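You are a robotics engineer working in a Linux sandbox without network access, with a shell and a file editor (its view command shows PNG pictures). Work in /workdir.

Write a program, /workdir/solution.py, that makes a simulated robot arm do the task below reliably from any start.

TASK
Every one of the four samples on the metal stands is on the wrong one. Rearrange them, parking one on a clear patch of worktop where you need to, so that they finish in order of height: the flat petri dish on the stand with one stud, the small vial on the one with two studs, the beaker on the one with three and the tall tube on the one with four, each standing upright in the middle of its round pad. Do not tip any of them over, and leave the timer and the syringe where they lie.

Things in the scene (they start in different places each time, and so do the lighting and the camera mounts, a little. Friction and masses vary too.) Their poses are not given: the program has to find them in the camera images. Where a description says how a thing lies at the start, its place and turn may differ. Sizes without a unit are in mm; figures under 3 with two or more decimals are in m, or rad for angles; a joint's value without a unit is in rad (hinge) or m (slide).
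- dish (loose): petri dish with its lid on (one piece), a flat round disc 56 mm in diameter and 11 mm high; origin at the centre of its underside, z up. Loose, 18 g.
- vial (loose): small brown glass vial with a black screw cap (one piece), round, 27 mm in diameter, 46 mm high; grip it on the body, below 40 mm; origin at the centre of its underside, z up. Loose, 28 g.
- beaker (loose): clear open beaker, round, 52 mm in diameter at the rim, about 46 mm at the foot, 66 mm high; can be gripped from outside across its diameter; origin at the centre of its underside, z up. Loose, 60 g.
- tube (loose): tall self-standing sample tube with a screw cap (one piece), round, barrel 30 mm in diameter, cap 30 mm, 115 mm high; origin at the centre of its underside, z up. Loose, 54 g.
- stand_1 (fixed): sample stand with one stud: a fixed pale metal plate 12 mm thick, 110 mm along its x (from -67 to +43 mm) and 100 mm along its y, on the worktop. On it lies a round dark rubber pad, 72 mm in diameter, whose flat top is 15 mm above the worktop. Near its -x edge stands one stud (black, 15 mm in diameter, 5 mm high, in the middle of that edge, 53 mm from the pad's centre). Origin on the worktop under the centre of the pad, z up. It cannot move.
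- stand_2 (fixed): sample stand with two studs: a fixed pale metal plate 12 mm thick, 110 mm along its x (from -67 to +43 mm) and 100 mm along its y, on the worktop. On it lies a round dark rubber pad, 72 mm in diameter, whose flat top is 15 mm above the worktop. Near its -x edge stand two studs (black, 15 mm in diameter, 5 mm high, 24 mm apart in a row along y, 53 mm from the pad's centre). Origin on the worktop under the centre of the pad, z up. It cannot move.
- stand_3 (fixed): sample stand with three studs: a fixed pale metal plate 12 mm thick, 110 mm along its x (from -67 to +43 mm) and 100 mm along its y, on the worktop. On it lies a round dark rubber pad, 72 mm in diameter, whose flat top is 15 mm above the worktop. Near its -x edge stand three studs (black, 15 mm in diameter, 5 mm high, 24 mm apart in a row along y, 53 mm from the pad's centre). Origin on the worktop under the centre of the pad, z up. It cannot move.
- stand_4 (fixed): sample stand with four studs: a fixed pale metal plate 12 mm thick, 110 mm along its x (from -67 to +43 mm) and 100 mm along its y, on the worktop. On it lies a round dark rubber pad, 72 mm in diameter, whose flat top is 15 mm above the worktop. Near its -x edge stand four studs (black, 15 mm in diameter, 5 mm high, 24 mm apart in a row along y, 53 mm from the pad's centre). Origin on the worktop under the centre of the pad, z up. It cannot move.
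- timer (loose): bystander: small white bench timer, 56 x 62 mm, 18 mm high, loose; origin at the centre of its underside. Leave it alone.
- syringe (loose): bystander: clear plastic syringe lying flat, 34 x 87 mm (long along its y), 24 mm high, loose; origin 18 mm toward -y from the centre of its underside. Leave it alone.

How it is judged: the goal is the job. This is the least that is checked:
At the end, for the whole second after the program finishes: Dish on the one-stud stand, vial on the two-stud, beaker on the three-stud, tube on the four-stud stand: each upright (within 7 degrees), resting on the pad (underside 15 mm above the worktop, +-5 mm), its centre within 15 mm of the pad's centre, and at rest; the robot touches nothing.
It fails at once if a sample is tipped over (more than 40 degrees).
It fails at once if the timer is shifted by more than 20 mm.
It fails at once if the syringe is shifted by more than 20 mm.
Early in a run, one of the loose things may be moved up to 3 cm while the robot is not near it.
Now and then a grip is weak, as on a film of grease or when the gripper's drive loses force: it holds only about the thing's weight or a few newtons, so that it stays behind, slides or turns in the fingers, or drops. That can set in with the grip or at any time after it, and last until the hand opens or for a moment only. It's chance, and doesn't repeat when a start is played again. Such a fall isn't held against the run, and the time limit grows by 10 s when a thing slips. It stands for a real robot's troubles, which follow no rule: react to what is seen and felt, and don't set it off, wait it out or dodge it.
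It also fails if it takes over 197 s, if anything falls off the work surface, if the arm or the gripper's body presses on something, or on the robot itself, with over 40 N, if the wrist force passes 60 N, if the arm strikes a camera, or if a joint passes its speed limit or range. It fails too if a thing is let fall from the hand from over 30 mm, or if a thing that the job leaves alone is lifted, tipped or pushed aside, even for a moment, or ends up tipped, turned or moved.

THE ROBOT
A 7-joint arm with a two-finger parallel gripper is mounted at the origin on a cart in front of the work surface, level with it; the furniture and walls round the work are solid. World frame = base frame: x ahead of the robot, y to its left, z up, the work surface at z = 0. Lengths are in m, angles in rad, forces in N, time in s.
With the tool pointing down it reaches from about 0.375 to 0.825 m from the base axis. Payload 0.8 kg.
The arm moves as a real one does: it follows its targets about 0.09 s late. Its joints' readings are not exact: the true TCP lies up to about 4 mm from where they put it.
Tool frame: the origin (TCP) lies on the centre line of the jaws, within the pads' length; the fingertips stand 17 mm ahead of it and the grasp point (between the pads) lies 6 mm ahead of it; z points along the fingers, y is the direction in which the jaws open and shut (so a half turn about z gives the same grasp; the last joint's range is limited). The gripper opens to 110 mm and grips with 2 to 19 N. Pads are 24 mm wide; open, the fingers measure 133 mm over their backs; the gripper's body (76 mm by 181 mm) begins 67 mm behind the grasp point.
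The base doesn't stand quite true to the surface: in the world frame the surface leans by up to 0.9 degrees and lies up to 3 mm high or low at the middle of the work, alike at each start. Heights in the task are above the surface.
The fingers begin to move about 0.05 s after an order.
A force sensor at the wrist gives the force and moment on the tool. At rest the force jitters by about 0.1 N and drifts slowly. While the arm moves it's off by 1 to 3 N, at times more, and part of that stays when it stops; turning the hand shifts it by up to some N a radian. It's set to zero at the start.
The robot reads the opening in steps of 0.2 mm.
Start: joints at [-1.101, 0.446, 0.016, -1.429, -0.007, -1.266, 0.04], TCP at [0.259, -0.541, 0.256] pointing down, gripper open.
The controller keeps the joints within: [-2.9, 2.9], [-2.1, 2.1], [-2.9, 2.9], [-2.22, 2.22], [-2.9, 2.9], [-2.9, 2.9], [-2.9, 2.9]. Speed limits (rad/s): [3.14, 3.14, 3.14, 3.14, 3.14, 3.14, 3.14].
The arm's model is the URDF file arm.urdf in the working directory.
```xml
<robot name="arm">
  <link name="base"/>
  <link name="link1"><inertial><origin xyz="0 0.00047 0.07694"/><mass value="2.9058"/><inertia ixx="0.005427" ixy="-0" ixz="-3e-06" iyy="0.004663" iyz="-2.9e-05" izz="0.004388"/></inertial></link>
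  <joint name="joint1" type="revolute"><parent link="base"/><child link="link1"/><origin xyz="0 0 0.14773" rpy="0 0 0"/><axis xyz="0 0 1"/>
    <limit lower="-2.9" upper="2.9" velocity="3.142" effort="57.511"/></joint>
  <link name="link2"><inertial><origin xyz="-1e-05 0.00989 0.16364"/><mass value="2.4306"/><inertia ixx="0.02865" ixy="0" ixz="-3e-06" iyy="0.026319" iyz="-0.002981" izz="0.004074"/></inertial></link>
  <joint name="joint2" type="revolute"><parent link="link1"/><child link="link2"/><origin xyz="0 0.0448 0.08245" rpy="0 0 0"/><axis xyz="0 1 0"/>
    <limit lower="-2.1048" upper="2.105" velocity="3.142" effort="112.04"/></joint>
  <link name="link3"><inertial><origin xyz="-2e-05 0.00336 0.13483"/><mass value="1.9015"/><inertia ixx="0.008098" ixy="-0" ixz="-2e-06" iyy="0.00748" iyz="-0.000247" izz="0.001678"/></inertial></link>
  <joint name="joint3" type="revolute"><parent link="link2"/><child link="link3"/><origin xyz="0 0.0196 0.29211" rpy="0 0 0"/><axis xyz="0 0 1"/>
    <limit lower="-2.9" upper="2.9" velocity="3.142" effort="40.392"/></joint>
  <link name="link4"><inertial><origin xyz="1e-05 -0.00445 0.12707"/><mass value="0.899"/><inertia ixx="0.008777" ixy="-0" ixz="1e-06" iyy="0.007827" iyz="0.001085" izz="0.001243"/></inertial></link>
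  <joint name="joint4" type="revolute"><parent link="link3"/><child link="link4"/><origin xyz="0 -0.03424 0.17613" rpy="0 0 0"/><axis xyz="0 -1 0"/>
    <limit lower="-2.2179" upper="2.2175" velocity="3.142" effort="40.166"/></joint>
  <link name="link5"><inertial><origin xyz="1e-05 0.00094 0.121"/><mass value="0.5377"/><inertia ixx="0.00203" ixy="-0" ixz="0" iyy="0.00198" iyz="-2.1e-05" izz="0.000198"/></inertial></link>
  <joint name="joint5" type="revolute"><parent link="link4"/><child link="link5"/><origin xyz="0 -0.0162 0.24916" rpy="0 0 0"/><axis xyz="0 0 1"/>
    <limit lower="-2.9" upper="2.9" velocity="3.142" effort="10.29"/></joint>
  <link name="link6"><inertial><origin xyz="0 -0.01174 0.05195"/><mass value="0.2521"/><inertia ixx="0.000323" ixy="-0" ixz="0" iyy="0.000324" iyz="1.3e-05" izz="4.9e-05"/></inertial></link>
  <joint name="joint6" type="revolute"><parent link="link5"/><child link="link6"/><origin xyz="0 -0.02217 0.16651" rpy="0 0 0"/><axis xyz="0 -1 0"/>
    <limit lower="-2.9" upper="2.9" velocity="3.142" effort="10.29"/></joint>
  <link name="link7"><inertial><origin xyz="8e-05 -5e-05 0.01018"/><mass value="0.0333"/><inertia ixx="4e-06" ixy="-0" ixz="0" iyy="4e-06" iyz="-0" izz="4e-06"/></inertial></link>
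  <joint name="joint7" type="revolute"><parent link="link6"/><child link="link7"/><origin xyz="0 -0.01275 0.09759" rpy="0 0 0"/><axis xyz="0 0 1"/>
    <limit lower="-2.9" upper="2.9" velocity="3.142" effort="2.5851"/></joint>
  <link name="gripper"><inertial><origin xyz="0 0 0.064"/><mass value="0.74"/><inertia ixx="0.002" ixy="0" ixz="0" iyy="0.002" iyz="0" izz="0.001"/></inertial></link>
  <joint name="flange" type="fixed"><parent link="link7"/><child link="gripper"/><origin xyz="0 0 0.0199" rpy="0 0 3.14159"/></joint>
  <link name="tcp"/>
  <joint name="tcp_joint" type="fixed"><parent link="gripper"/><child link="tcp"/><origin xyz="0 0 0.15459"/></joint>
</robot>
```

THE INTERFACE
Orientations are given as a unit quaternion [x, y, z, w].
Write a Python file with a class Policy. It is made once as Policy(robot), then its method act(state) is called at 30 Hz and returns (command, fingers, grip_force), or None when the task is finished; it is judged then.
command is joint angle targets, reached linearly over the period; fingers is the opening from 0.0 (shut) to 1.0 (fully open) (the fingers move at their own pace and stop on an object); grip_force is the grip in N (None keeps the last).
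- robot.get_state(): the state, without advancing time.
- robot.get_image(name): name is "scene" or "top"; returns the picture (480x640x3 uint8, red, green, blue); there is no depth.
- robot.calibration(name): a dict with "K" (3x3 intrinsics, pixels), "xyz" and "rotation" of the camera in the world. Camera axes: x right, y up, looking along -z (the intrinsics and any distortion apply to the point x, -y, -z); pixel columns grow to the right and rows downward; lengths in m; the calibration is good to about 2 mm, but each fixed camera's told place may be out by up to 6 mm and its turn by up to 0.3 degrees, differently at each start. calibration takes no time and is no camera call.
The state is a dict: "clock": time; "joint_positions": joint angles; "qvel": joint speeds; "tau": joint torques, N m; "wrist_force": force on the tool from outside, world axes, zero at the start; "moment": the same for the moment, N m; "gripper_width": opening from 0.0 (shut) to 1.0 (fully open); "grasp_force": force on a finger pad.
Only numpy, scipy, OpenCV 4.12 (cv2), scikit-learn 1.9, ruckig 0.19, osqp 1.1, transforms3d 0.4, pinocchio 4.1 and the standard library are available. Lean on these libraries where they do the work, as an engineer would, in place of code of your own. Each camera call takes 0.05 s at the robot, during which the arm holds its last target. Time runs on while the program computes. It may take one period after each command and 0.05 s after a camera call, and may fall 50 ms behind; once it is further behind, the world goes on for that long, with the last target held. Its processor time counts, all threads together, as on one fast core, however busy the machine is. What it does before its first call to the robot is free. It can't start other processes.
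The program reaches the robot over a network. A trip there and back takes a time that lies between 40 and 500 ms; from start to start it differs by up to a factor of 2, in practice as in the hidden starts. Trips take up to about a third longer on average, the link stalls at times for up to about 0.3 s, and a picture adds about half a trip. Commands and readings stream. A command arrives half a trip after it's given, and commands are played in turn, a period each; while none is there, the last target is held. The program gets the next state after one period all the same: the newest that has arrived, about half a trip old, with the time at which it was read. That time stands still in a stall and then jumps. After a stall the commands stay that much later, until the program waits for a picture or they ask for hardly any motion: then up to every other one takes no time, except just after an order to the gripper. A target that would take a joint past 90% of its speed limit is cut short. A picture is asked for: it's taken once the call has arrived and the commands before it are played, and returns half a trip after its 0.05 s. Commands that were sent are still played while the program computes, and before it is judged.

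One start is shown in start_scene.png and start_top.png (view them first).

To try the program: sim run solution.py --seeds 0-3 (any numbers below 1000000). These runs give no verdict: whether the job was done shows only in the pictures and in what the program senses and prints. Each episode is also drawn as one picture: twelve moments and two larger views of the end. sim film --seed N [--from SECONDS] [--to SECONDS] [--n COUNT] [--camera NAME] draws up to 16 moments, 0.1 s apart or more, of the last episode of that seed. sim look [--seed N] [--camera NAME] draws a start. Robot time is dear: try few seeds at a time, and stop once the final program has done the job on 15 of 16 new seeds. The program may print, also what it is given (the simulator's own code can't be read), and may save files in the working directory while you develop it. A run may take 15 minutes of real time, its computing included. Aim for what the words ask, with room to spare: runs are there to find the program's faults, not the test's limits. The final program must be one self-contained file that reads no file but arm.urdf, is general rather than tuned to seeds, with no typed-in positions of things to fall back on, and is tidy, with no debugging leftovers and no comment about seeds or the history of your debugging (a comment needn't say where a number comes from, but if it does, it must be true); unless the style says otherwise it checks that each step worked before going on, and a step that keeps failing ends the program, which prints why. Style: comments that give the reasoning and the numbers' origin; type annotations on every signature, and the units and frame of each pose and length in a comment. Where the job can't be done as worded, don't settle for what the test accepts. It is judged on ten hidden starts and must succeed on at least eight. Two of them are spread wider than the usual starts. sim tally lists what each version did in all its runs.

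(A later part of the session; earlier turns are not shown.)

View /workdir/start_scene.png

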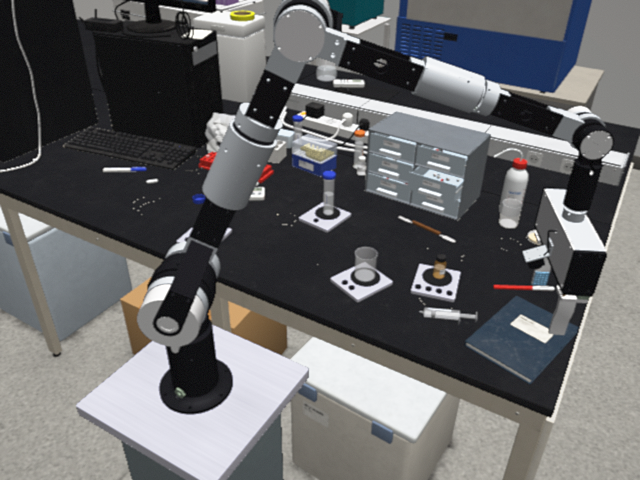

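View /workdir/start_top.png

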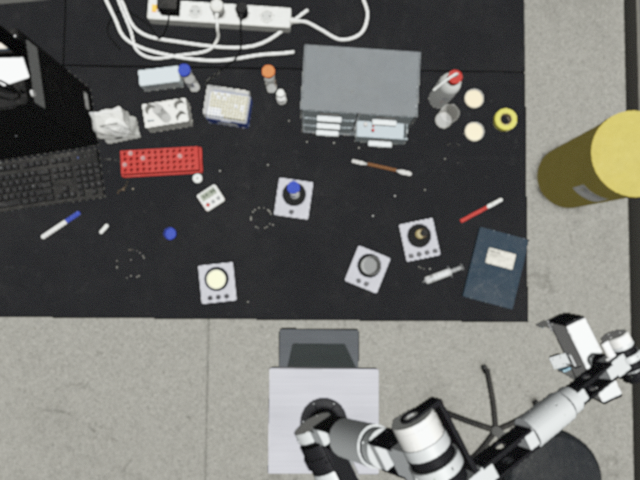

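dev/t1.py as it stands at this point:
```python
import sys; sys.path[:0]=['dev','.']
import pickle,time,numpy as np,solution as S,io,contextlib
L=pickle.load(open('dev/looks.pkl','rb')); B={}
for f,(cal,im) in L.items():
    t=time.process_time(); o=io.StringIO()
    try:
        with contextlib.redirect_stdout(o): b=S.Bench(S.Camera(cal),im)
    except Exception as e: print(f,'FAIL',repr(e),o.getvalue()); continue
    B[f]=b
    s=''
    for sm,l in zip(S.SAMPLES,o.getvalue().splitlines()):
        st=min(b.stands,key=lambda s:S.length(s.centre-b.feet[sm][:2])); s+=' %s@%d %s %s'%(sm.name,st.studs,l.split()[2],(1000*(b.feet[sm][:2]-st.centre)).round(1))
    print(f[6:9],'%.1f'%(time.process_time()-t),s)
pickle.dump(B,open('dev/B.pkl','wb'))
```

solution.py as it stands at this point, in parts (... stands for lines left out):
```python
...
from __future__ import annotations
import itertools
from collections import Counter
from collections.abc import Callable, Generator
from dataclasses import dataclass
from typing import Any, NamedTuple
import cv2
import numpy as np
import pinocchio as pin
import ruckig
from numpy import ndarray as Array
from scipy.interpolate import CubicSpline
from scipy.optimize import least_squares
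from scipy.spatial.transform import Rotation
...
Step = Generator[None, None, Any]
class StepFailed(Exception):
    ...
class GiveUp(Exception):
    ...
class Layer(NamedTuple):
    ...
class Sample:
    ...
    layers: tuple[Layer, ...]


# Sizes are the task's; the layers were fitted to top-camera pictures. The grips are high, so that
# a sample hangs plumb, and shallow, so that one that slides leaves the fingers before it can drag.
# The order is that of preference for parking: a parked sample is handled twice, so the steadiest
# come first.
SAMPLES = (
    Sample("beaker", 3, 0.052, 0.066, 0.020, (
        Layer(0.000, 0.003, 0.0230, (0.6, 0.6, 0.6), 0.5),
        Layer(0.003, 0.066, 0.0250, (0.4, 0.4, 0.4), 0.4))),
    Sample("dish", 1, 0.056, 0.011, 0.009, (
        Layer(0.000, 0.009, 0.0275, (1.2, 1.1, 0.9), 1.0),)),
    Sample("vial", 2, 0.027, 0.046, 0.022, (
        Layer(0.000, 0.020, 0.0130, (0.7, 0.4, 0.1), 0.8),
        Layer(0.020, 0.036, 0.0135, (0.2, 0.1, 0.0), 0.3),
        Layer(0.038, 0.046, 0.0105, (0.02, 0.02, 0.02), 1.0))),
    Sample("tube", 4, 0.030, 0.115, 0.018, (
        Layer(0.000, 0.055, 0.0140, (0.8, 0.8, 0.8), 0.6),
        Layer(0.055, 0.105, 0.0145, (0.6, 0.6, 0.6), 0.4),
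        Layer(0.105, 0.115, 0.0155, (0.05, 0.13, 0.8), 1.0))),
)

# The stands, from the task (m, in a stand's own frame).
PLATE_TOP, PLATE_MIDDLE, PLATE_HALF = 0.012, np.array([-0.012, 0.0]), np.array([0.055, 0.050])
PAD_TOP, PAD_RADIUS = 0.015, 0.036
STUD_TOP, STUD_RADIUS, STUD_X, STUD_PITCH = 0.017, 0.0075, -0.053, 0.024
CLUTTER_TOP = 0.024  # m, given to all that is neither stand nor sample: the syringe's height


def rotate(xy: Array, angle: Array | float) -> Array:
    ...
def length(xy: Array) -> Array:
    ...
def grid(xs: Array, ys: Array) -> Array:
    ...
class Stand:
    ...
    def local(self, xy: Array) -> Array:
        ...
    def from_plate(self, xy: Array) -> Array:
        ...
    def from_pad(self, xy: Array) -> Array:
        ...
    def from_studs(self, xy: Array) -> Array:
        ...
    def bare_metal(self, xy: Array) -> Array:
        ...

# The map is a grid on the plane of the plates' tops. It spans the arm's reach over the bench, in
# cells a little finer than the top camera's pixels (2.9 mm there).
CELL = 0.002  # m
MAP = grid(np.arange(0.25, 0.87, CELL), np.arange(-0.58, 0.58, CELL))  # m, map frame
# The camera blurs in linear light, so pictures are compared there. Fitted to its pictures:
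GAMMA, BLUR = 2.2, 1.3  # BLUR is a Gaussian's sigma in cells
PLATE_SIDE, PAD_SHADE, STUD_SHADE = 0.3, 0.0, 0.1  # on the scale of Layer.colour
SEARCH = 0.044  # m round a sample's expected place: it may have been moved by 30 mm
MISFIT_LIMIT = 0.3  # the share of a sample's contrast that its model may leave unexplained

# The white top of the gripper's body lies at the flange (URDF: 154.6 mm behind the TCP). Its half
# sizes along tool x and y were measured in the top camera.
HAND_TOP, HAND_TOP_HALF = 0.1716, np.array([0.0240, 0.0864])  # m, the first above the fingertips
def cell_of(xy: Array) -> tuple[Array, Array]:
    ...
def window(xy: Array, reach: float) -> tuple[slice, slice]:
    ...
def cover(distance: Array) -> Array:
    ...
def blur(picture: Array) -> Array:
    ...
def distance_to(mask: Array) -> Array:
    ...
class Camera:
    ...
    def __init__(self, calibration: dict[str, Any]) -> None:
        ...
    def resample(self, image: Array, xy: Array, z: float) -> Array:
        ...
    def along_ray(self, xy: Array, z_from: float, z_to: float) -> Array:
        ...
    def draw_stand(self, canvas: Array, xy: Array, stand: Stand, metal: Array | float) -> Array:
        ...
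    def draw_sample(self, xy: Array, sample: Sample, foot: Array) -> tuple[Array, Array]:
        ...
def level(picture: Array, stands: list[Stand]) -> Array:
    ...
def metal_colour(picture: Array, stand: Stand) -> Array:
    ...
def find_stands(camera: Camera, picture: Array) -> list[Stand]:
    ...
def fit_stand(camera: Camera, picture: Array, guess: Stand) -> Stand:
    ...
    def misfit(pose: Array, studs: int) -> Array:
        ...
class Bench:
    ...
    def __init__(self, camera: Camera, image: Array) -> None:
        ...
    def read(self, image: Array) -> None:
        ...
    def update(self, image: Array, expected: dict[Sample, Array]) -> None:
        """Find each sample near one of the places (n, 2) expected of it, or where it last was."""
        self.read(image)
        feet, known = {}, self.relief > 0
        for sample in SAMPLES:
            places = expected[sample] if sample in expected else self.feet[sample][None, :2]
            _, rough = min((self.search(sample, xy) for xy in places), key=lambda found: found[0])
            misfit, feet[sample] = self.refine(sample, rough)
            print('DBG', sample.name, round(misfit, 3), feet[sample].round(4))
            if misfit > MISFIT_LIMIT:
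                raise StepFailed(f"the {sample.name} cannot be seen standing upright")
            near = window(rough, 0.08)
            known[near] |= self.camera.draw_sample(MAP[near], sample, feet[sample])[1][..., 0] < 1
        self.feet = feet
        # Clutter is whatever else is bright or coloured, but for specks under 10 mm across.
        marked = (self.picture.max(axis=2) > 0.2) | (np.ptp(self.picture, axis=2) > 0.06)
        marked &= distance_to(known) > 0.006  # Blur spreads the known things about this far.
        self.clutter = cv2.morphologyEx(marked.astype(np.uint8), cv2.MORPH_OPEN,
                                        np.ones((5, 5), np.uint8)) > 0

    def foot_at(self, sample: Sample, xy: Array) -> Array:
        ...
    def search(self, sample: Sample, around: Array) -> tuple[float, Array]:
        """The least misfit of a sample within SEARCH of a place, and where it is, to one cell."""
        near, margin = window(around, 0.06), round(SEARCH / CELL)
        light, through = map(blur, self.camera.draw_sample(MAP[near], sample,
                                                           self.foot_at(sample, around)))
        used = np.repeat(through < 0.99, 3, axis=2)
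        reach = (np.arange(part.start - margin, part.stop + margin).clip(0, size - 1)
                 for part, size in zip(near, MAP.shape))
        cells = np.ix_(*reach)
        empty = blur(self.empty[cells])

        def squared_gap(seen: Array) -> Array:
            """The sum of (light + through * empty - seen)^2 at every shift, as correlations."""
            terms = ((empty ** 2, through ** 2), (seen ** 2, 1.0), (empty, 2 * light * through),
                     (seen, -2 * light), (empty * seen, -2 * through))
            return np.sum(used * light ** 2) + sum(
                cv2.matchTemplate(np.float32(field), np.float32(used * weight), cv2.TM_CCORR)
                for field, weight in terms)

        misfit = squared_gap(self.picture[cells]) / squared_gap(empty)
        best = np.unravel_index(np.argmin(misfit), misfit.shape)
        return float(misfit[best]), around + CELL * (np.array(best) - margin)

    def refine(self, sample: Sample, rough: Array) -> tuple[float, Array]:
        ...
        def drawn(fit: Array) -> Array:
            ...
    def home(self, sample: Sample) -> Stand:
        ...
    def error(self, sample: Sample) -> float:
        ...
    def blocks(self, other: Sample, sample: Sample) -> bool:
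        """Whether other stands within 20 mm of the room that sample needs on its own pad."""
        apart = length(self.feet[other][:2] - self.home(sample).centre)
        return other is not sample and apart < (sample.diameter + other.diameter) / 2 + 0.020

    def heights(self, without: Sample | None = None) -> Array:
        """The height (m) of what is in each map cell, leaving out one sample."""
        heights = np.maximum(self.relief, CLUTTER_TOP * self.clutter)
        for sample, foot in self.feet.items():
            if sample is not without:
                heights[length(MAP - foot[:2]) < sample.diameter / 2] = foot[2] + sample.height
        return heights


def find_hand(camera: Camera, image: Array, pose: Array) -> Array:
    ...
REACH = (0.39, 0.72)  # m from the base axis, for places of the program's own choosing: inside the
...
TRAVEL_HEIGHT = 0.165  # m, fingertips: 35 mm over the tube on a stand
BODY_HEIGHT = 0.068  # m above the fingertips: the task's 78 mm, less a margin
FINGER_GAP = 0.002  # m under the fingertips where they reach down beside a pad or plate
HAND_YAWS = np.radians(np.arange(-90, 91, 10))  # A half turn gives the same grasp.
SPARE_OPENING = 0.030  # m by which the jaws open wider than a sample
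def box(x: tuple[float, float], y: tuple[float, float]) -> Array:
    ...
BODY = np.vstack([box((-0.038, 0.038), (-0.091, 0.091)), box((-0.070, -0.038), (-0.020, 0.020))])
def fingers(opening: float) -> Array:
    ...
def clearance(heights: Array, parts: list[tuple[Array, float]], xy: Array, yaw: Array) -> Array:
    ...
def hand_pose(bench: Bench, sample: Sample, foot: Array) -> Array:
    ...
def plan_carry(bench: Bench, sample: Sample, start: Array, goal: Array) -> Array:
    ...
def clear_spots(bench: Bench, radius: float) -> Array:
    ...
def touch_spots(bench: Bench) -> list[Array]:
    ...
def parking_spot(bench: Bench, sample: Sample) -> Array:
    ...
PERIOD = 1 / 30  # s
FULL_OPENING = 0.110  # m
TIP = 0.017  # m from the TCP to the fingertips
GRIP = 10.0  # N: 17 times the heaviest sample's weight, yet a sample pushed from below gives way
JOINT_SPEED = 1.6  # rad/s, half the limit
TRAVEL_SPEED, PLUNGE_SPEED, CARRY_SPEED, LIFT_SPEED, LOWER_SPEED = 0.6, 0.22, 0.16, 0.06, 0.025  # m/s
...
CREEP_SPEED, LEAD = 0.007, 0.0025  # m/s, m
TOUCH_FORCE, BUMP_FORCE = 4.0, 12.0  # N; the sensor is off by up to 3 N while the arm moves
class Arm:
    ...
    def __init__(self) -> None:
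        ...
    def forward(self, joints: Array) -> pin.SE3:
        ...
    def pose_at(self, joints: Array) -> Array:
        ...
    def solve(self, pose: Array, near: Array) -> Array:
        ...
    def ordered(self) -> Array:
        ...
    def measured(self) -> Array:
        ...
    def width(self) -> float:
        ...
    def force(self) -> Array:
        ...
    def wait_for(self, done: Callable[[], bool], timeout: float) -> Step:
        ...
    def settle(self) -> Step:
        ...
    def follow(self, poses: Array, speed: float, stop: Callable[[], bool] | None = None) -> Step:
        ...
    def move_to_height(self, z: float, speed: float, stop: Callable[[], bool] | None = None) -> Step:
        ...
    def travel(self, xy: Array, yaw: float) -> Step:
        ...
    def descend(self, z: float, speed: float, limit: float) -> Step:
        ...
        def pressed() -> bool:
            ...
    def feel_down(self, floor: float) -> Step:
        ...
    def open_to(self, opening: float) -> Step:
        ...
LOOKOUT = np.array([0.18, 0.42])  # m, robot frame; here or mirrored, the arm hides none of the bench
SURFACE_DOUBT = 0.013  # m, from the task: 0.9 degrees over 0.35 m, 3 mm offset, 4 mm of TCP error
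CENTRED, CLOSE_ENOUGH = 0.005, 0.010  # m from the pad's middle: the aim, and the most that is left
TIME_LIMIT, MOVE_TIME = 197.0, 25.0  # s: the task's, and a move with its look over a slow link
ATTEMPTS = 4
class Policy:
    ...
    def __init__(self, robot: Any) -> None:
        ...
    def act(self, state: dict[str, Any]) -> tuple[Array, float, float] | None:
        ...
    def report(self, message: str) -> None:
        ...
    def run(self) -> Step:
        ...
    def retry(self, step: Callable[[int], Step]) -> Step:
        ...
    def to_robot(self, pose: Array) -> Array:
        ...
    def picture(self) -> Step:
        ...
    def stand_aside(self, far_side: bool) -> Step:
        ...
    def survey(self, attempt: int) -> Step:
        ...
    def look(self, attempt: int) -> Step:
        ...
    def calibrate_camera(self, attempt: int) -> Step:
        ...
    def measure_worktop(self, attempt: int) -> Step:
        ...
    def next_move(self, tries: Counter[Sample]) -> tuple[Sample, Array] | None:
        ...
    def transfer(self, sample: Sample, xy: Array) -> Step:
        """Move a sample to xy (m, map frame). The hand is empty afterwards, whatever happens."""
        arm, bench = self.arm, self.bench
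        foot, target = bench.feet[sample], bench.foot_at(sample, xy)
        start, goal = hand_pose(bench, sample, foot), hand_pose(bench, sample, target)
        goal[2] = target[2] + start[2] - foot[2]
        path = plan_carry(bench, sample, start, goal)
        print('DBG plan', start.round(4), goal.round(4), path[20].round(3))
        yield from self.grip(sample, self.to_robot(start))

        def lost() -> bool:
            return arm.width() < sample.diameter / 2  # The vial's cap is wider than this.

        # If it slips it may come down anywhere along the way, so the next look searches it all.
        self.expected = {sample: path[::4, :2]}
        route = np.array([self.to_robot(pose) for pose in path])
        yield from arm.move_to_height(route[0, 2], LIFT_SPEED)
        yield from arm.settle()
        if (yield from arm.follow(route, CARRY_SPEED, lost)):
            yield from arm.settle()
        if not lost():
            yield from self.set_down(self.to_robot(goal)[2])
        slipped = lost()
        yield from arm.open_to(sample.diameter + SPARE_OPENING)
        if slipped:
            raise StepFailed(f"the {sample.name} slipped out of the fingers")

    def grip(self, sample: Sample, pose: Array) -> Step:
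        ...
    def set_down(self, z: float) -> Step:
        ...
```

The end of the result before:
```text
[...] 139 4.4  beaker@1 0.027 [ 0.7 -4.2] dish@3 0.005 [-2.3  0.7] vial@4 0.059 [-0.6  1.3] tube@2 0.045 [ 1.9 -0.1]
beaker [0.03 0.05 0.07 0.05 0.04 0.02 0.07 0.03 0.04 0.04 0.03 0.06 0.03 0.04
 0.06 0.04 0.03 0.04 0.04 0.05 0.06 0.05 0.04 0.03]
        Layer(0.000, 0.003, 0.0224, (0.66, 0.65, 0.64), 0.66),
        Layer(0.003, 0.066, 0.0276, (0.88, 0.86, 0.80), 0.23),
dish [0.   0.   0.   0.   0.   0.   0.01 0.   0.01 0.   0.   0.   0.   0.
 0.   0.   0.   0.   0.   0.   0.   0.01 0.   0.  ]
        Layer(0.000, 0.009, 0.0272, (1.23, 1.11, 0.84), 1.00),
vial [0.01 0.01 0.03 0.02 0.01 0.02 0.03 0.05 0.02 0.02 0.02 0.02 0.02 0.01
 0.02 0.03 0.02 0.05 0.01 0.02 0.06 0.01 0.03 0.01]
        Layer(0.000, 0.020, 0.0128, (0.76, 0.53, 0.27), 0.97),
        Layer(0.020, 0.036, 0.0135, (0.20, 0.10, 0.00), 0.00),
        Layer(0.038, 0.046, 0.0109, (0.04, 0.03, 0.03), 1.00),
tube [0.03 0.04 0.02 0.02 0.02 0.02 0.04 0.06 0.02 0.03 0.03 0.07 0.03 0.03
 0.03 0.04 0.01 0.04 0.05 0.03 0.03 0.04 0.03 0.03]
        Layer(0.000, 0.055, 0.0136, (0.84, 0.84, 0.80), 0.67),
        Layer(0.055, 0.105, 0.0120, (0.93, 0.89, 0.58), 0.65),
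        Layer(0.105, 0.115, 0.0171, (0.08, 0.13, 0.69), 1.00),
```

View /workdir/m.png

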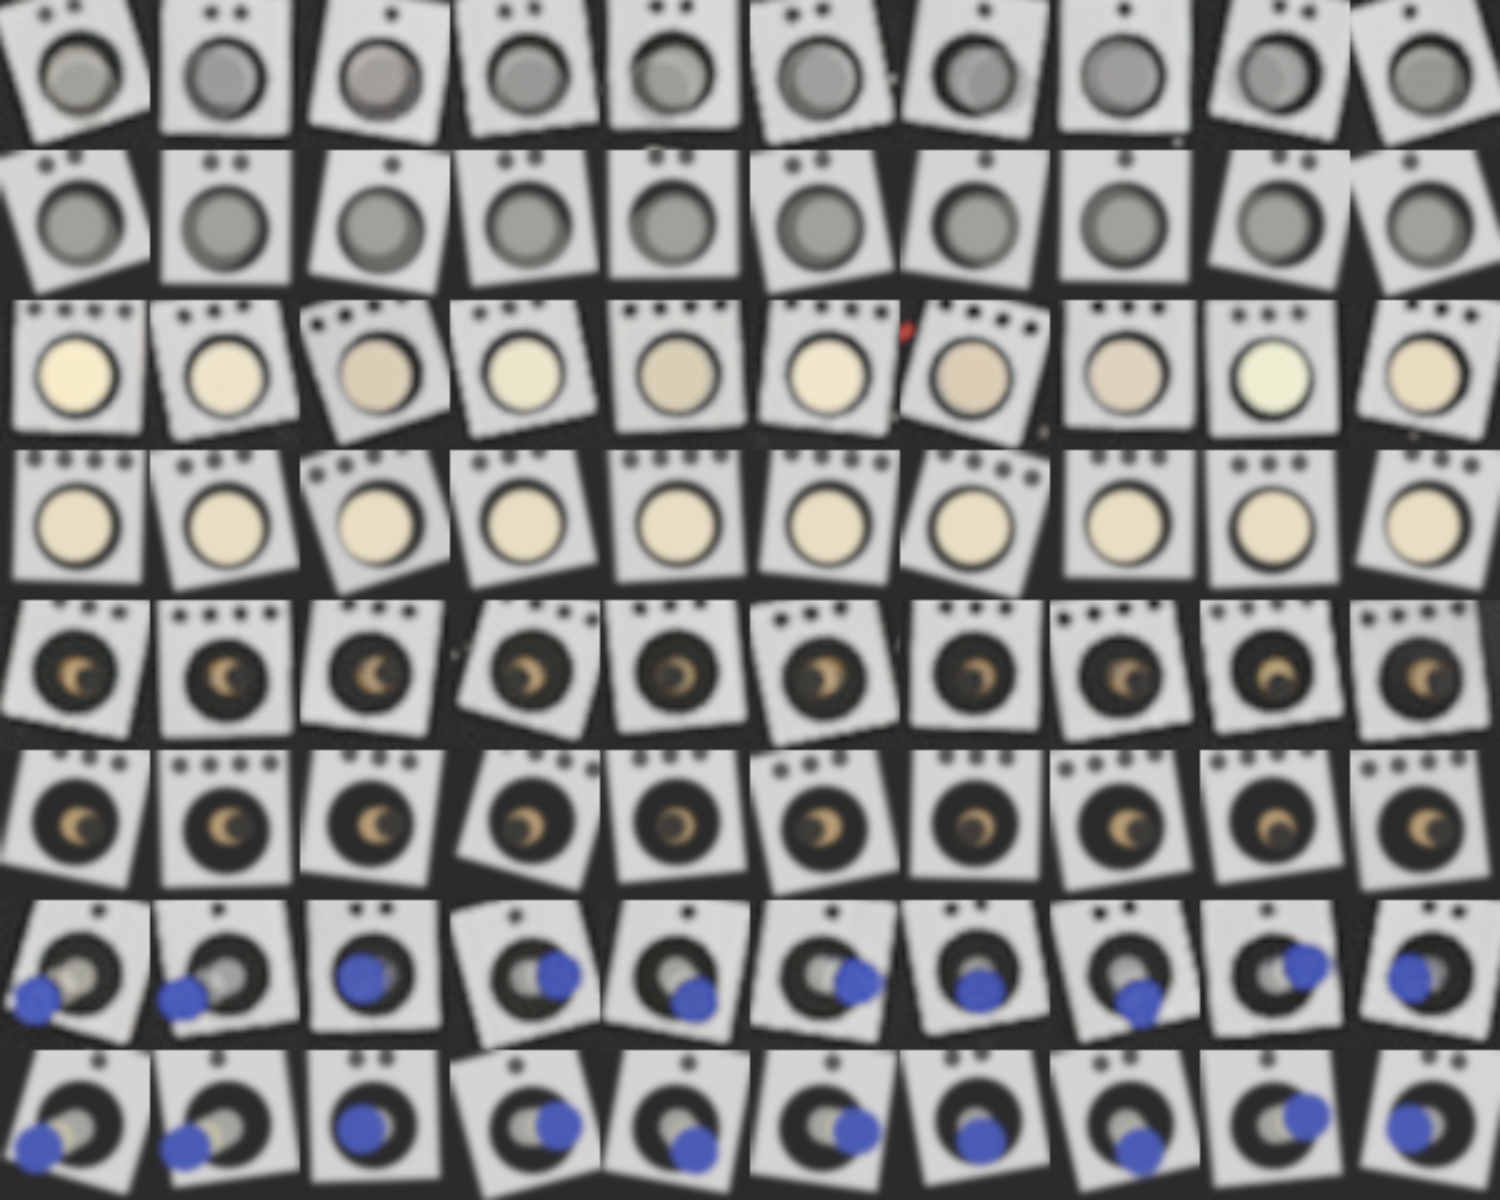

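```bash
cd /workdir; python - <<'E'
s=open('solution.py').read()
a=s.index("SAMPLES = ("); b=s.index("# The stands, from")
s=s[:a]+'''SAMPLES = (
    Sample("beaker", 3, 0.052, 0.066, 0.020, (
        Layer(0.000, 0.003, 0.0224, (0.66, 0.65, 0.64), 0.66),
        Layer(0.003, 0.066, 0.0260, (0.80, 0.78, 0.74), 0.25))),
    Sample("dish", 1, 0.056, 0.011, 0.009, (
        Layer(0.000, 0.009, 0.0272, (1.23, 1.11, 0.84), 1.00),)),
    Sample("vial", 2, 0.027, 0.046, 0.022, (
        Layer(0.000, 0.020, 0.0128, (0.76, 0.53, 0.27), 0.97),
        Layer(0.038, 0.046, 0.0109, (0.04, 0.03, 0.03), 1.00))),
    Sample("tube", 4, 0.030, 0.115, 0.018, (
        Layer(0.000, 0.105, 0.0132, (0.84, 0.84, 0.78), 0.72),
        Layer(0.105, 0.115, 0.0171, (0.08, 0.13, 0.69), 1.00))),
)

'''+s[b:]
s=s.replace("0.3, 0.0, 0.1  #","0.3, 0.0, 0.05  #")
open('solution.py','w').write(s)
E
export OMP_NUM_THREADS=1; python -m cProfile -s tottime dev/t1.py | cut -c1-170 | head -80
```

```text
100 4.1  beaker@2 0.033 [ 2. -3.] dish@4 0.002 [-0.8 -1.7] vial@3 0.013 [2.5 2.1] tube@1 0.031 [ 2.8 -3.6]
101 4.0  beaker@2 0.05 [-1.8  0.4] dish@3 0.002 [ 1.9 -0.8] vial@4 0.012 [-3.6  0.4] tube@1 0.035 [ 2.6 -2.7]
102 4.0  beaker@1 0.048 [-3.9 -3.1] dish@4 0.004 [ 2.2 -3.9] vial@3 0.018 [1.  4.5] tube@2 0.021 [0.6 1.5]
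103 4.0  beaker@2 0.047 [ 1.2 -1.7] dish@3 0.002 [2.9 1.6] vial@4 0.016 [ 4.  -4.7] tube@1 0.028 [-2.2 -4. ]
104 4.1  beaker@2 0.033 [2.8 2.5] dish@4 0.002 [ 1.8 -2.6] vial@3 0.014 [2.9 0.1] tube@1 0.028 [-0.8  1.5]
105 4.1  beaker@2 0.03 [-1.4  1.3] dish@3 0.002 [0.4 1.8] vial@4 0.018 [ 3.7 -1.9] tube@1 0.036 [ 2.  -3.9]
106 4.3  beaker@2 0.029 [1.2 1.8] dish@4 0.002 [5.  0.8] vial@3 0.05 [-1.3 -1.2] tube@1 0.061 [0.7 2.2]
107 4.2  beaker@2 0.02 [-0.6  4. ] dish@4 0.002 [ 1.9 -1.8] vial@3 0.019 [-2.3 -0.3] tube@1 0.024 [-2.3  3. ]
108 4.1  beaker@1 0.061 [1.5 2.1] dish@4 0.008 [-1.8  2.7] vial@3 0.029 [2.8 1.2] tube@2 0.043 [ 4.  -2.6]
109 4.1  beaker@2 0.03 [-0.9 -2.5] dish@3 0.006 [0.  0.2] vial@4 0.065 [0.5 1.3] tube@1 0.021 [0.9 2. ]
110 4.2  beaker@1 0.022 [0.5 1.1] dish@3 0.002 [ 1.9 -1.9] vial@4 0.022 [0.7 5. ] tube@2 0.06 [ 2.5 -2.9]
111 4.2  beaker@1 0.044 [-0.5 -2.7] dish@4 0.003 [3.  1.2] vial@3 0.018 [ 4.3 -2.7] tube@2 0.057 [ 4.6 -3.3]
112 4.2  beaker@2 0.029 [1.5 0.1] dish@3 0.002 [3.3 3.2] vial@4 0.025 [-0.6 -0.5] tube@1 0.02 [ 0.7 -1. ]
113 4.0  beaker@2 0.034 [ 1.1 -3.4] dish@3 0.005 [-2.5  2.3] vial@4 0.018 [5.1 3. ] tube@1 0.026 [-0.2  1.6]
114 4.2  beaker@2 0.035 [ 3.7 -3.5] dish@3 0.001 [ 2.9 -2.7] vial@4 0.045 [ 2.6 -6.6] tube@1 0.025 [ 1.8 -5.3]
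115 4.1  beaker@1 0.034 [ 1.8 -4. ] dish@3 0.005 [ 1.2 -3.2] vial@4 0.018 [-1.5  5. ] tube@2 0.033 [ 0.8 -4.5]
116 4.1  beaker@2 0.031 [3.4 1.4] dish@3 0.002 [ 0.2 -2.3] vial@4 0.016 [-0.3  0.3] tube@1 0.022 [-1.7  0.7]
117 4.1  beaker@1 0.048 [0.5 3.1] dish@4 0.002 [-2.   3.3] vial@3 0.018 [-2.3 -1.6] tube@2 0.083 [ 0.3 -5.2]
118 4.1  beaker@1 0.026 [0.8 1.1] dish@4 0.001 [ 1.  -3.1] vial@3 0.022 [ 2.2 -0.4] tube@2 0.034 [-0.7 -2. ]
119 4.2  beaker@2 0.032 [ 0.  -0.9] dish@4 0.005 [2.8 3.4] vial@3 0.013 [3.9 1.4] tube@1 0.028 [-1.3 -1.7]
120 4.3  beaker@2 0.045 [-2.   3.1] dish@3 0.004 [-2.9  2.3] vial@4 0.016 [0.1 0. ] tube@1 0.034 [ 3.2 -2.2]
121 4.3  beaker@2 0.032 [ 1.6 -2.2] dish@3 0.002 [ 1.5 -3.8] vial@4 0.03 [3.9 2. ] tube@1 0.039 [ 1.7 -1. ]
122 4.5  beaker@2 0.027 [ 2.8 -0.7] dish@3 0.002 [-2.  -3.5] vial@4 0.02 [ 0.2 -0. ] tube@1 0.011 [0.2 0.6]
123 4.3  beaker@2 0.038 [2.8 0.6] dish@3 0.002 [ 2.3 -1.1] vial@4 0.035 [ 1.2 -2.8] tube@1 0.04 [0.2 1.2]
124 4.1  beaker@2 0.035 [1.9 3. ] dish@3 0.004 [-1.1 -4.5] vial@4 0.045 [ 2.8 -1.1] tube@1 0.043 [7.4 2.5]
125 4.1  beaker@2 0.028 [2.5 2.6] dish@3 0.001 [0.8 2.1] vial@4 0.013 [-4.   2.4] tube@1 0.05 [3.4 0.4]
126 4.2  beaker@2 0.031 [ 2.6 -0.8] dish@3 0.002 [0.5 0.6] vial@4 0.025 [4.7 0.7] tube@1 0.05 [-0.2  2.2]
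127 4.1  beaker@1 0.027 [ 3.  -1.2] dish@4 0.002 [ 1.9 -2.5] vial@3 0.013 [0.  1.9] tube@2 0.022 [-0.2 -3.3]
128 4.3  beaker@1 0.045 [-1.3 -1.2] dish@4 0.002 [ 4.1 -1.9] vial@3 0.025 [-2.   1.4] tube@2 0.036 [ 3.2 -3.2]
129 4.4  beaker@1 0.058 [1.1 2.2] dish@3 0.001 [-2.6 -1.3] vial@4 0.066 [-2.5 -6.1] tube@2 0.034 [4.  0.5]
130 4.3  beaker@2 0.023 [-3.4 -2.2] dish@3 0.007 [-2.  -1.5] vial@4 0.015 [ 3.6 -0.2] tube@1 0.022 [-1.5  1.9]
131 4.1  beaker@2 0.031 [-3.   0.7] dish@3 0.002 [-0.2 -1.1] vial@4 0.022 [2.5 0.2] tube@1 0.043 [ 4.3 -3.1]
132 4.3  beaker@1 0.04 [ 1.1 -1.5] dish@4 0.005 [-1.1  2. ] vial@3 0.014 [ 5.  -0.9] tube@2 0.044 [3.6 0.4]
133 4.3  beaker@1 0.035 [-2.   3.7] dish@3 0.002 [-3.   0.2] vial@4 0.031 [-0.8 -3.9] tube@2 0.033 [2.  3.7]
134 4.3  beaker@2 0.029 [ 3.5 -2.5] dish@4 0.002 [-0.3 -1.9] vial@3 0.014 [-1.4 -1.6] tube@1 0.028 [ 4.4 -0.8]
135 4.4  beaker@2 0.048 [ 2.8 -0.4] dish@3 0.002 [-1.8  1.1] vial@4 0.035 [-0.1  1.5] tube@1 0.026 [3.7 1.3]
136 4.3  beaker@1 0.05 [ 1.6 -2.4] dish@4 0.005 [-2.9  0.6] vial@3 0.027 [ 0.8 -4.1] tube@2 0.032 [ 1.2 -0.7]
137 4.3  beaker@1 0.041 [-3.9  3.1] dish@3 0.005 [0.5 1.4] vial@4 0.017 [ 1.6 -0.3] tube@2 0.042 [ 1.6 -0.5]
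138 4.2  beaker@2 0.033 [-1.3 -2.3] dish@4 0.002 [-3.2  1.1] vial@3 0.011 [3.4 3.6] tube@1 0.045 [2.9 0.9]
139 4.2  beaker@1 0.027 [ 0.8 -4.3] dish@3 0.003 [-2.3  0.7] vial@4 0.017 [-0.6  1.4] tube@2 0.028 [ 1.9 -1. ]
         3128260 function calls (3107846 primitive calls) in 169.839 seconds

   Ordered by: internal time

   ncalls  tottime  percall  cumtime  percall filename:lineno(function)
     8000   95.099    0.012   95.099    0.012 {matchTemplate}
     1800   29.778    0.017   29.778    0.017 {filter2D}
    52868    7.190    0.000    7.190    0.000 solution.py:194(along_ray)
    63653    4.079    0.000    4.079    0.000 {method 'reduce' of 'numpy.ufunc' objects}
    18400    2.895    0.000    6.047    0.000 solution.py:116(from_plate)
    29034    2.482    0.000    2.482    0.000 solution.py:95(length)
    15205    1.982    0.000    1.982    0.000 {GaussianBlur}
     7245    1.971    0.000    7.912    0.001 solution.py:208(draw_sample)
    28000    1.933    0.000    2.940    0.000 solution.py:89(rotate)
    28000    1.930    0.000    4.870    0.000 solution.py:112(local)
        1    1.709    1.709    1.709    1.709 {built-in method _pickle.dump}
      200    1.102    0.006    1.102    0.006 {method 'argmax' of 'numpy.ndarray' objects}
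      120    1.035    0.009    1.625    0.014 solution.py:187(resample)
    28043    0.885    0.000    0.926    0.000 shape_base.py:380(stack)
      160    0.883    0.006    0.883    0.006 {morphologyEx}
     6840    0.873    0.000   13.808    0.002 solution.py:199(draw_stand)
     7000    0.840    0.000    3.225    0.000 solution.py:123(from_studs)
    11560    0.809    0.000    1.853    0.000 solution.py:120(from_pad)
     9600    0.743    0.000   95.842    0.010 solution.py:355(<genexpr>)
    38262    0.699    0.000    2.827    0.000 solution.py:215(<genexpr>)
     6125    0.683    0.000    8.305    0.001 solution.py:369(drawn)
    40114    0.606    0.000    1.097    0.000 solution.py:164(cover)
     6520    0.484    0.000   14.250    0.002 solution.py:273(misfit)
    59348    0.443    0.000    0.479    0.000 _methods.py:98(_clip)
     1600    0.419    0.000   96.544    0.060 solution.py:351(squared_gap)
      800    0.414    0.001   98.481    0.123 solution.py:340(search)
     2302    0.284    0.000    0.459    0.000 _decomp_svd.py:16(svd)
      120    0.278    0.002    0.278    0.002 {remap}
       40    0.258    0.006   49.173    1.229 solution.py:240(find_stands)
      240    0.240    0.001    0.240    0.001 {blur}
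     2560    0.226    0.000   96.073    0.038 {built-in method builtins.sum}
      120    0.222    0.002    0.223    0.002 _shape_base_impl.py:676(dstack)
      120    0.217    0.002    1.792    0.015 solution.py:224(level)
     5965    0.203    0.000    8.296    0.001 solution.py:374(<lambda>)
     2551    0.157    0.000   15.594    0.006 _numdiff.py:663(_dense_difference)
```

```bash
cd /workdir; python - <<'E'
s=open('solution.py').read()
def rep(a,b):
    global s
    assert s.count(a)==1,a
    s=s.replace(a,b)
rep('''        used = np.repeat(through < 0.99, 3, axis=2)
        reach = (np.arange(part.start - margin, part.stop + margin).clip(0, size - 1)
                 for part, size in zip(near, MAP.shape))
        cells = np.ix_(*reach)
''','''        left, top, width, height = cv2.boundingRect(np.uint8(through < 0.99))
        light, through = (part[top:top + height, left:left + width] for part in (light, through))
        used = np.repeat(through < 0.99, 3, axis=2)
        rows = near[0].start + top + np.arange(-margin, height + margin)
        columns = near[1].start + left + np.arange(-margin, width + margin)
        cells = np.ix_(rows.clip(0, MAP.shape[0] - 1), columns.clip(0, MAP.shape[1] - 1))
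''')
rep('''            _, rough = min((self.search(sample, xy) for xy in places), key=lambda found: found[0])
''','''            found = []
            for xy in places:
                found.append(self.search(sample, xy))
                if found[-1][0] < MISFIT_LIMIT / 2:  # Nothing else fits this well: spare the rest.
                    break
            _, rough = min(found, key=lambda match: match[0])
''')
rep("path[::4, :2]","path[::-4, :2]")
open('solution.py','w').write(s)
E
cat > dev/t4.py <<'E'
import sys; sys.path[:0]=['dev','.']
import pickle,time,numpy as np,solution as S,cv2,io,contextlib,collections
B=pickle.load(open('dev/B.pkl','rb')); vis=[]
class R:
    def calibration(s,n): return dict(K=np.eye(3),xyz=np.zeros(3),rotation=[0,0,0,1])
for f,b in B.items():
    P=S.Policy(R()); P.bench=b; P.arm.state={'clock':0}; P.report=lambda m:0
    im=((b.picture*.65+.02).clip(0,1)**(1/2.2)*255).astype(np.uint8).copy(); im[b.clutter,0]=255
    px=lambda xy:tuple(int(v) for v in S.cell_of(xy))[::-1]
    t=time.process_time(); ts=S.touch_spots(b); o=[]
    q0=np.array([0,.4,.016,-1.43,0,-1.27,0])
    for p in ts: cv2.circle(im,px(p),5,(255,255,0),-1); P.arm.solve(np.r_[p,0,0],q0);P.arm.solve(np.r_[p,.165,0],q0)
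    while (m:=P.next_move(collections.Counter())):
        sm,xy=m; tg=b.foot_at(sm,xy); a,g=S.hand_pose(b,sm,b.feet[sm]),S.hand_pose(b,sm,tg); path=S.plan_carry(b,sm,a,g)
        for p in (a,g,path[20],np.r_[a[:2],.165,a[3]]): P.arm.solve(p,q0)
        o.append('%s z%.0f/%.0f y%.0f,%.0f L%.2f'%(sm.name[0],a[2]*1e3,path[0,2]*1e3,*np.degrees([a[3],g[3]]),S.length(np.diff(path[:,:2],axis=0)).sum()))
        cv2.polylines(im,[np.array([px(p[:2]) for p in path])],False,dict(b=(0,255,0),d=(255,160,0),v=(255,0,255),t=(0,200,255))[sm.name[0]]); b.feet[sm]=tg
    print(f[6:9],'%.1f'%(time.process_time()-t),' | '.join(o)); vis.append(im[::-1,::-1])
cv2.imwrite('m.png',np.vstack([np.hstack(vis[i:i+3]) for i in range(0,15,3)])[...,::-1])
E
export OMP_NUM_THREADS=1; python dev/t1.py | cut -c1-20 | tr '\n' ' '; echo; python dev/t4.py
cat > dev/mk.sh <<'E'
cat solution.py > dev/run.py; cat >> dev/run.py <<'X'

import pickle, time
_P=Policy
class _R:
    def __init__(s,r): s.r=r; s.pics=[]
    def calibration(s,n): return s.r.calibration(n)
    def get_image(s,n):
        im=s.r.get_image(n); s.pics.append((s.r.get_state()['clock'],im)); return im
class Policy(_P):
    def __init__(s,r): super().__init__(_R(r)); s.log=[]; s.fn='dev/d/r_%d.pkl'%(time.time()*1000); print(s.fn)
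    def act(s,st):
        o=super().act(st); s.log.append((st,o))
        if o is None: pickle.dump(dict(log=s.log,pics=s.robot.pics,cal=s.robot.calibration('top')),open(s.fn,'wb'))
        return o
X
E
sh dev/mk.sh
```

View /workdir/m.png

```text
100 3.5  beaker@2 0. 101 3.3  beaker@2 0. 102 3.4  beaker@1 0. 103 3.5  beaker@2 0. 104 3.6  beaker@2 0. 105 3.4  beaker@2 0. 106 3.4  beaker@2 0. 107 3.5  beaker@2 0. 108 3.4  beaker@1 0. 109 3.4  beaker@2 0. 110 3.3  beaker@1 0. 111 3.3  beaker@1 0. 112 3.3  beaker@2 0. 113 3.2  beaker@2 0. 114 3.4  beaker@2 0. 115 3.3  beaker@1 0. 116 3.3  beaker@2 0. 117 3.4  beaker@1 0. 118 3.3  beaker@1 0. 119 3.3  beaker@2 0. 120 3.4  beaker@2 0. 121 3.4  beaker@2 0. 122 3.5  beaker@2 0. 123 3.5  beaker@2 0. 124 3.4  beaker@2 0. 125 3.4  beaker@2 0. 126 3.4  beaker@2 0. 127 3.3  beaker@1 0. 128 3.3  beaker@1 0. 129 3.3  beaker@1 0. 130 3.3  beaker@2 0. 131 3.3  beaker@2 0. 132 3.3  beaker@1 0. 133 3.3  beaker@1 0. 134 3.4  beaker@2 0. 135 3.4  beaker@2 0. 136 3.4  beaker@1 0. 137 3.4  beaker@1 0. 138 3.5  beaker@2 0. 139 3.5  beaker@1 0. 
Traceback (most recent call last):
  File "/workdir/dev/t4.py", line 14, in <module>
    sm,xy=m; tg=b.foot_at(sm,xy); a,g=S.hand_pose(b,sm,b.feet[sm]),S.hand_pose(b,sm,tg); path=S.plan_carry(b,sm,a,g)
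                                      ~~~~~~~~~~~^^^^^^^^^^^^^^^^^
  File "/workdir/solution.py", line 478, in hand_pose
    raise GiveUp(f"there is no room for the hand round the {sample.name}")
solution.GiveUp: there is no room for the hand round the beaker
```

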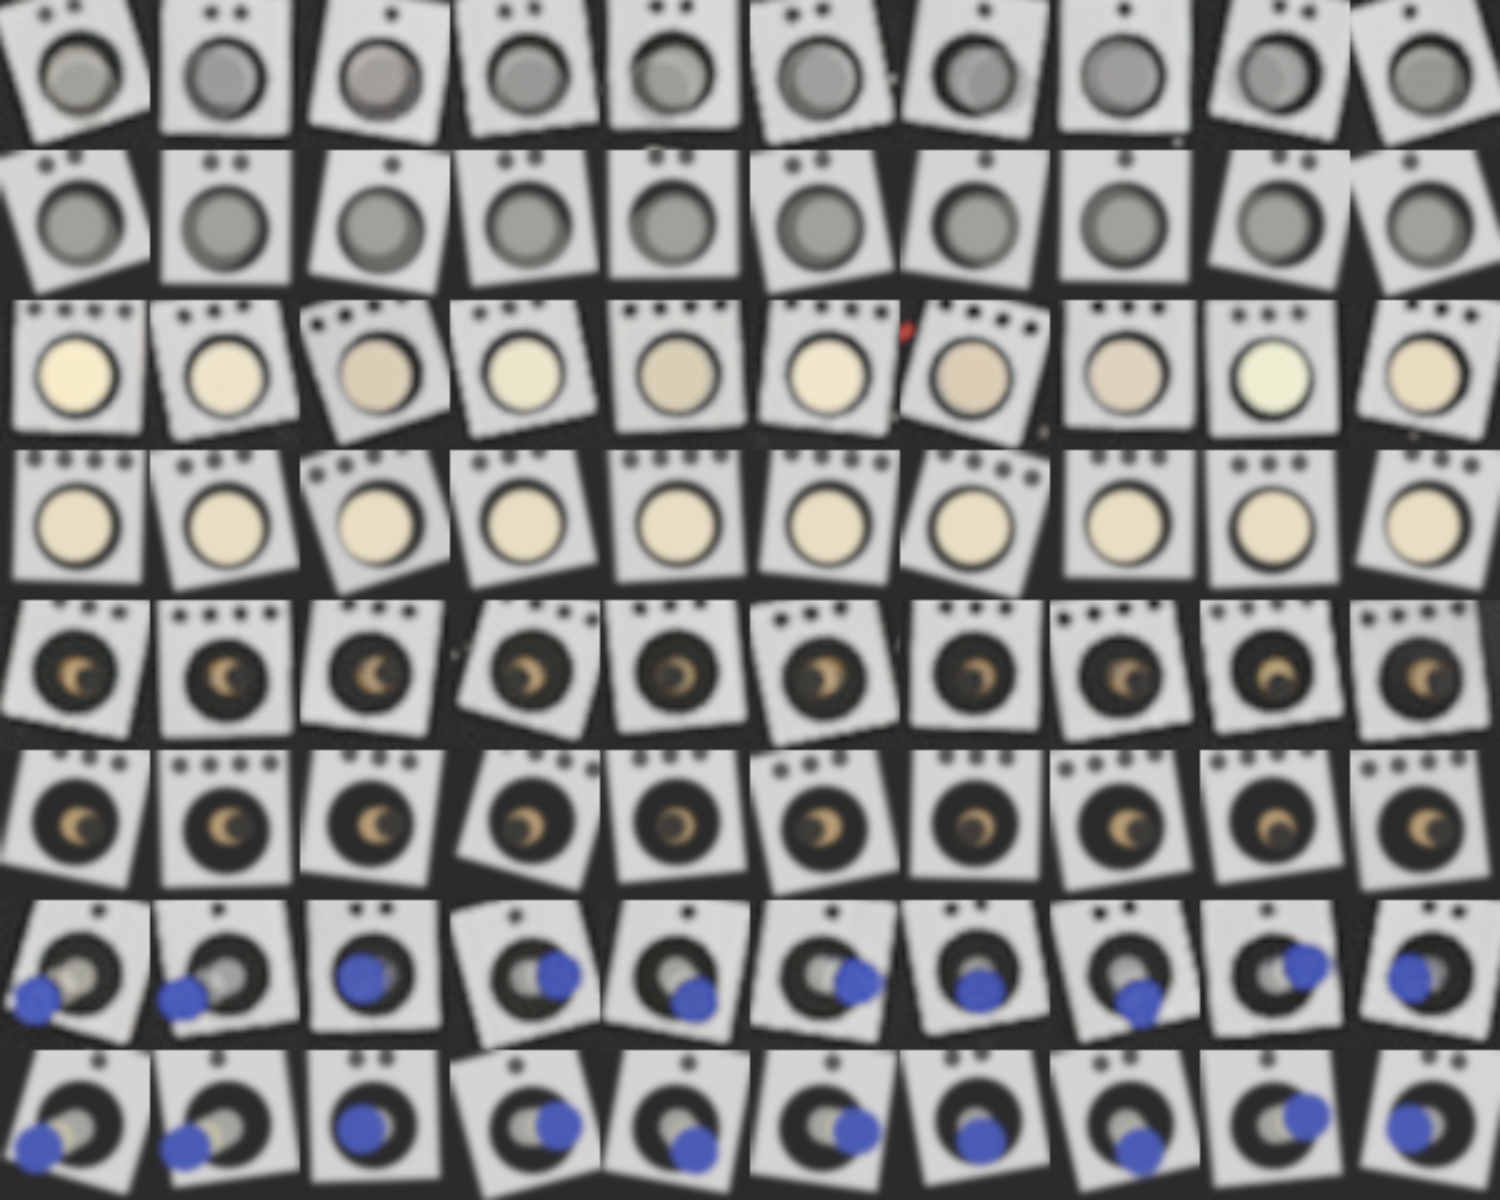

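```bash
cd /workdir; sed -i 's/if sample is not without/if sample != without/; s/return other is not sample and/return other != sample and/' solution.py; OMP_NUM_THREADS=1 python dev/t4.py
```

View /workdir/m.png

```text
100 2.1 b z61/90 y0,0 L0.23 | v z39/70 y0,0 L0.27 | b z46/90 y0,0 L0.16 | d z17/35 y0,0 L0.15 | t z112/139 y0,0 L0.24 | d z2/35 y0,0 L0.16
Traceback (most recent call last):
  File "/workdir/dev/t4.py", line 15, in <module>
    for p in (a,g,path[20],np.r_[a[:2],.165,a[3]]): P.arm.solve(p,q0)
                                                    ~~~~~~~~~~~^^^^^^
  File "/workdir/solution.py", line 602, in solve
    raise GiveUp(f"the pose {pose.round(3)} is out of reach")
solution.GiveUp: the pose [ 0.385 -0.054  0.035  0.   ] is out of reach
```

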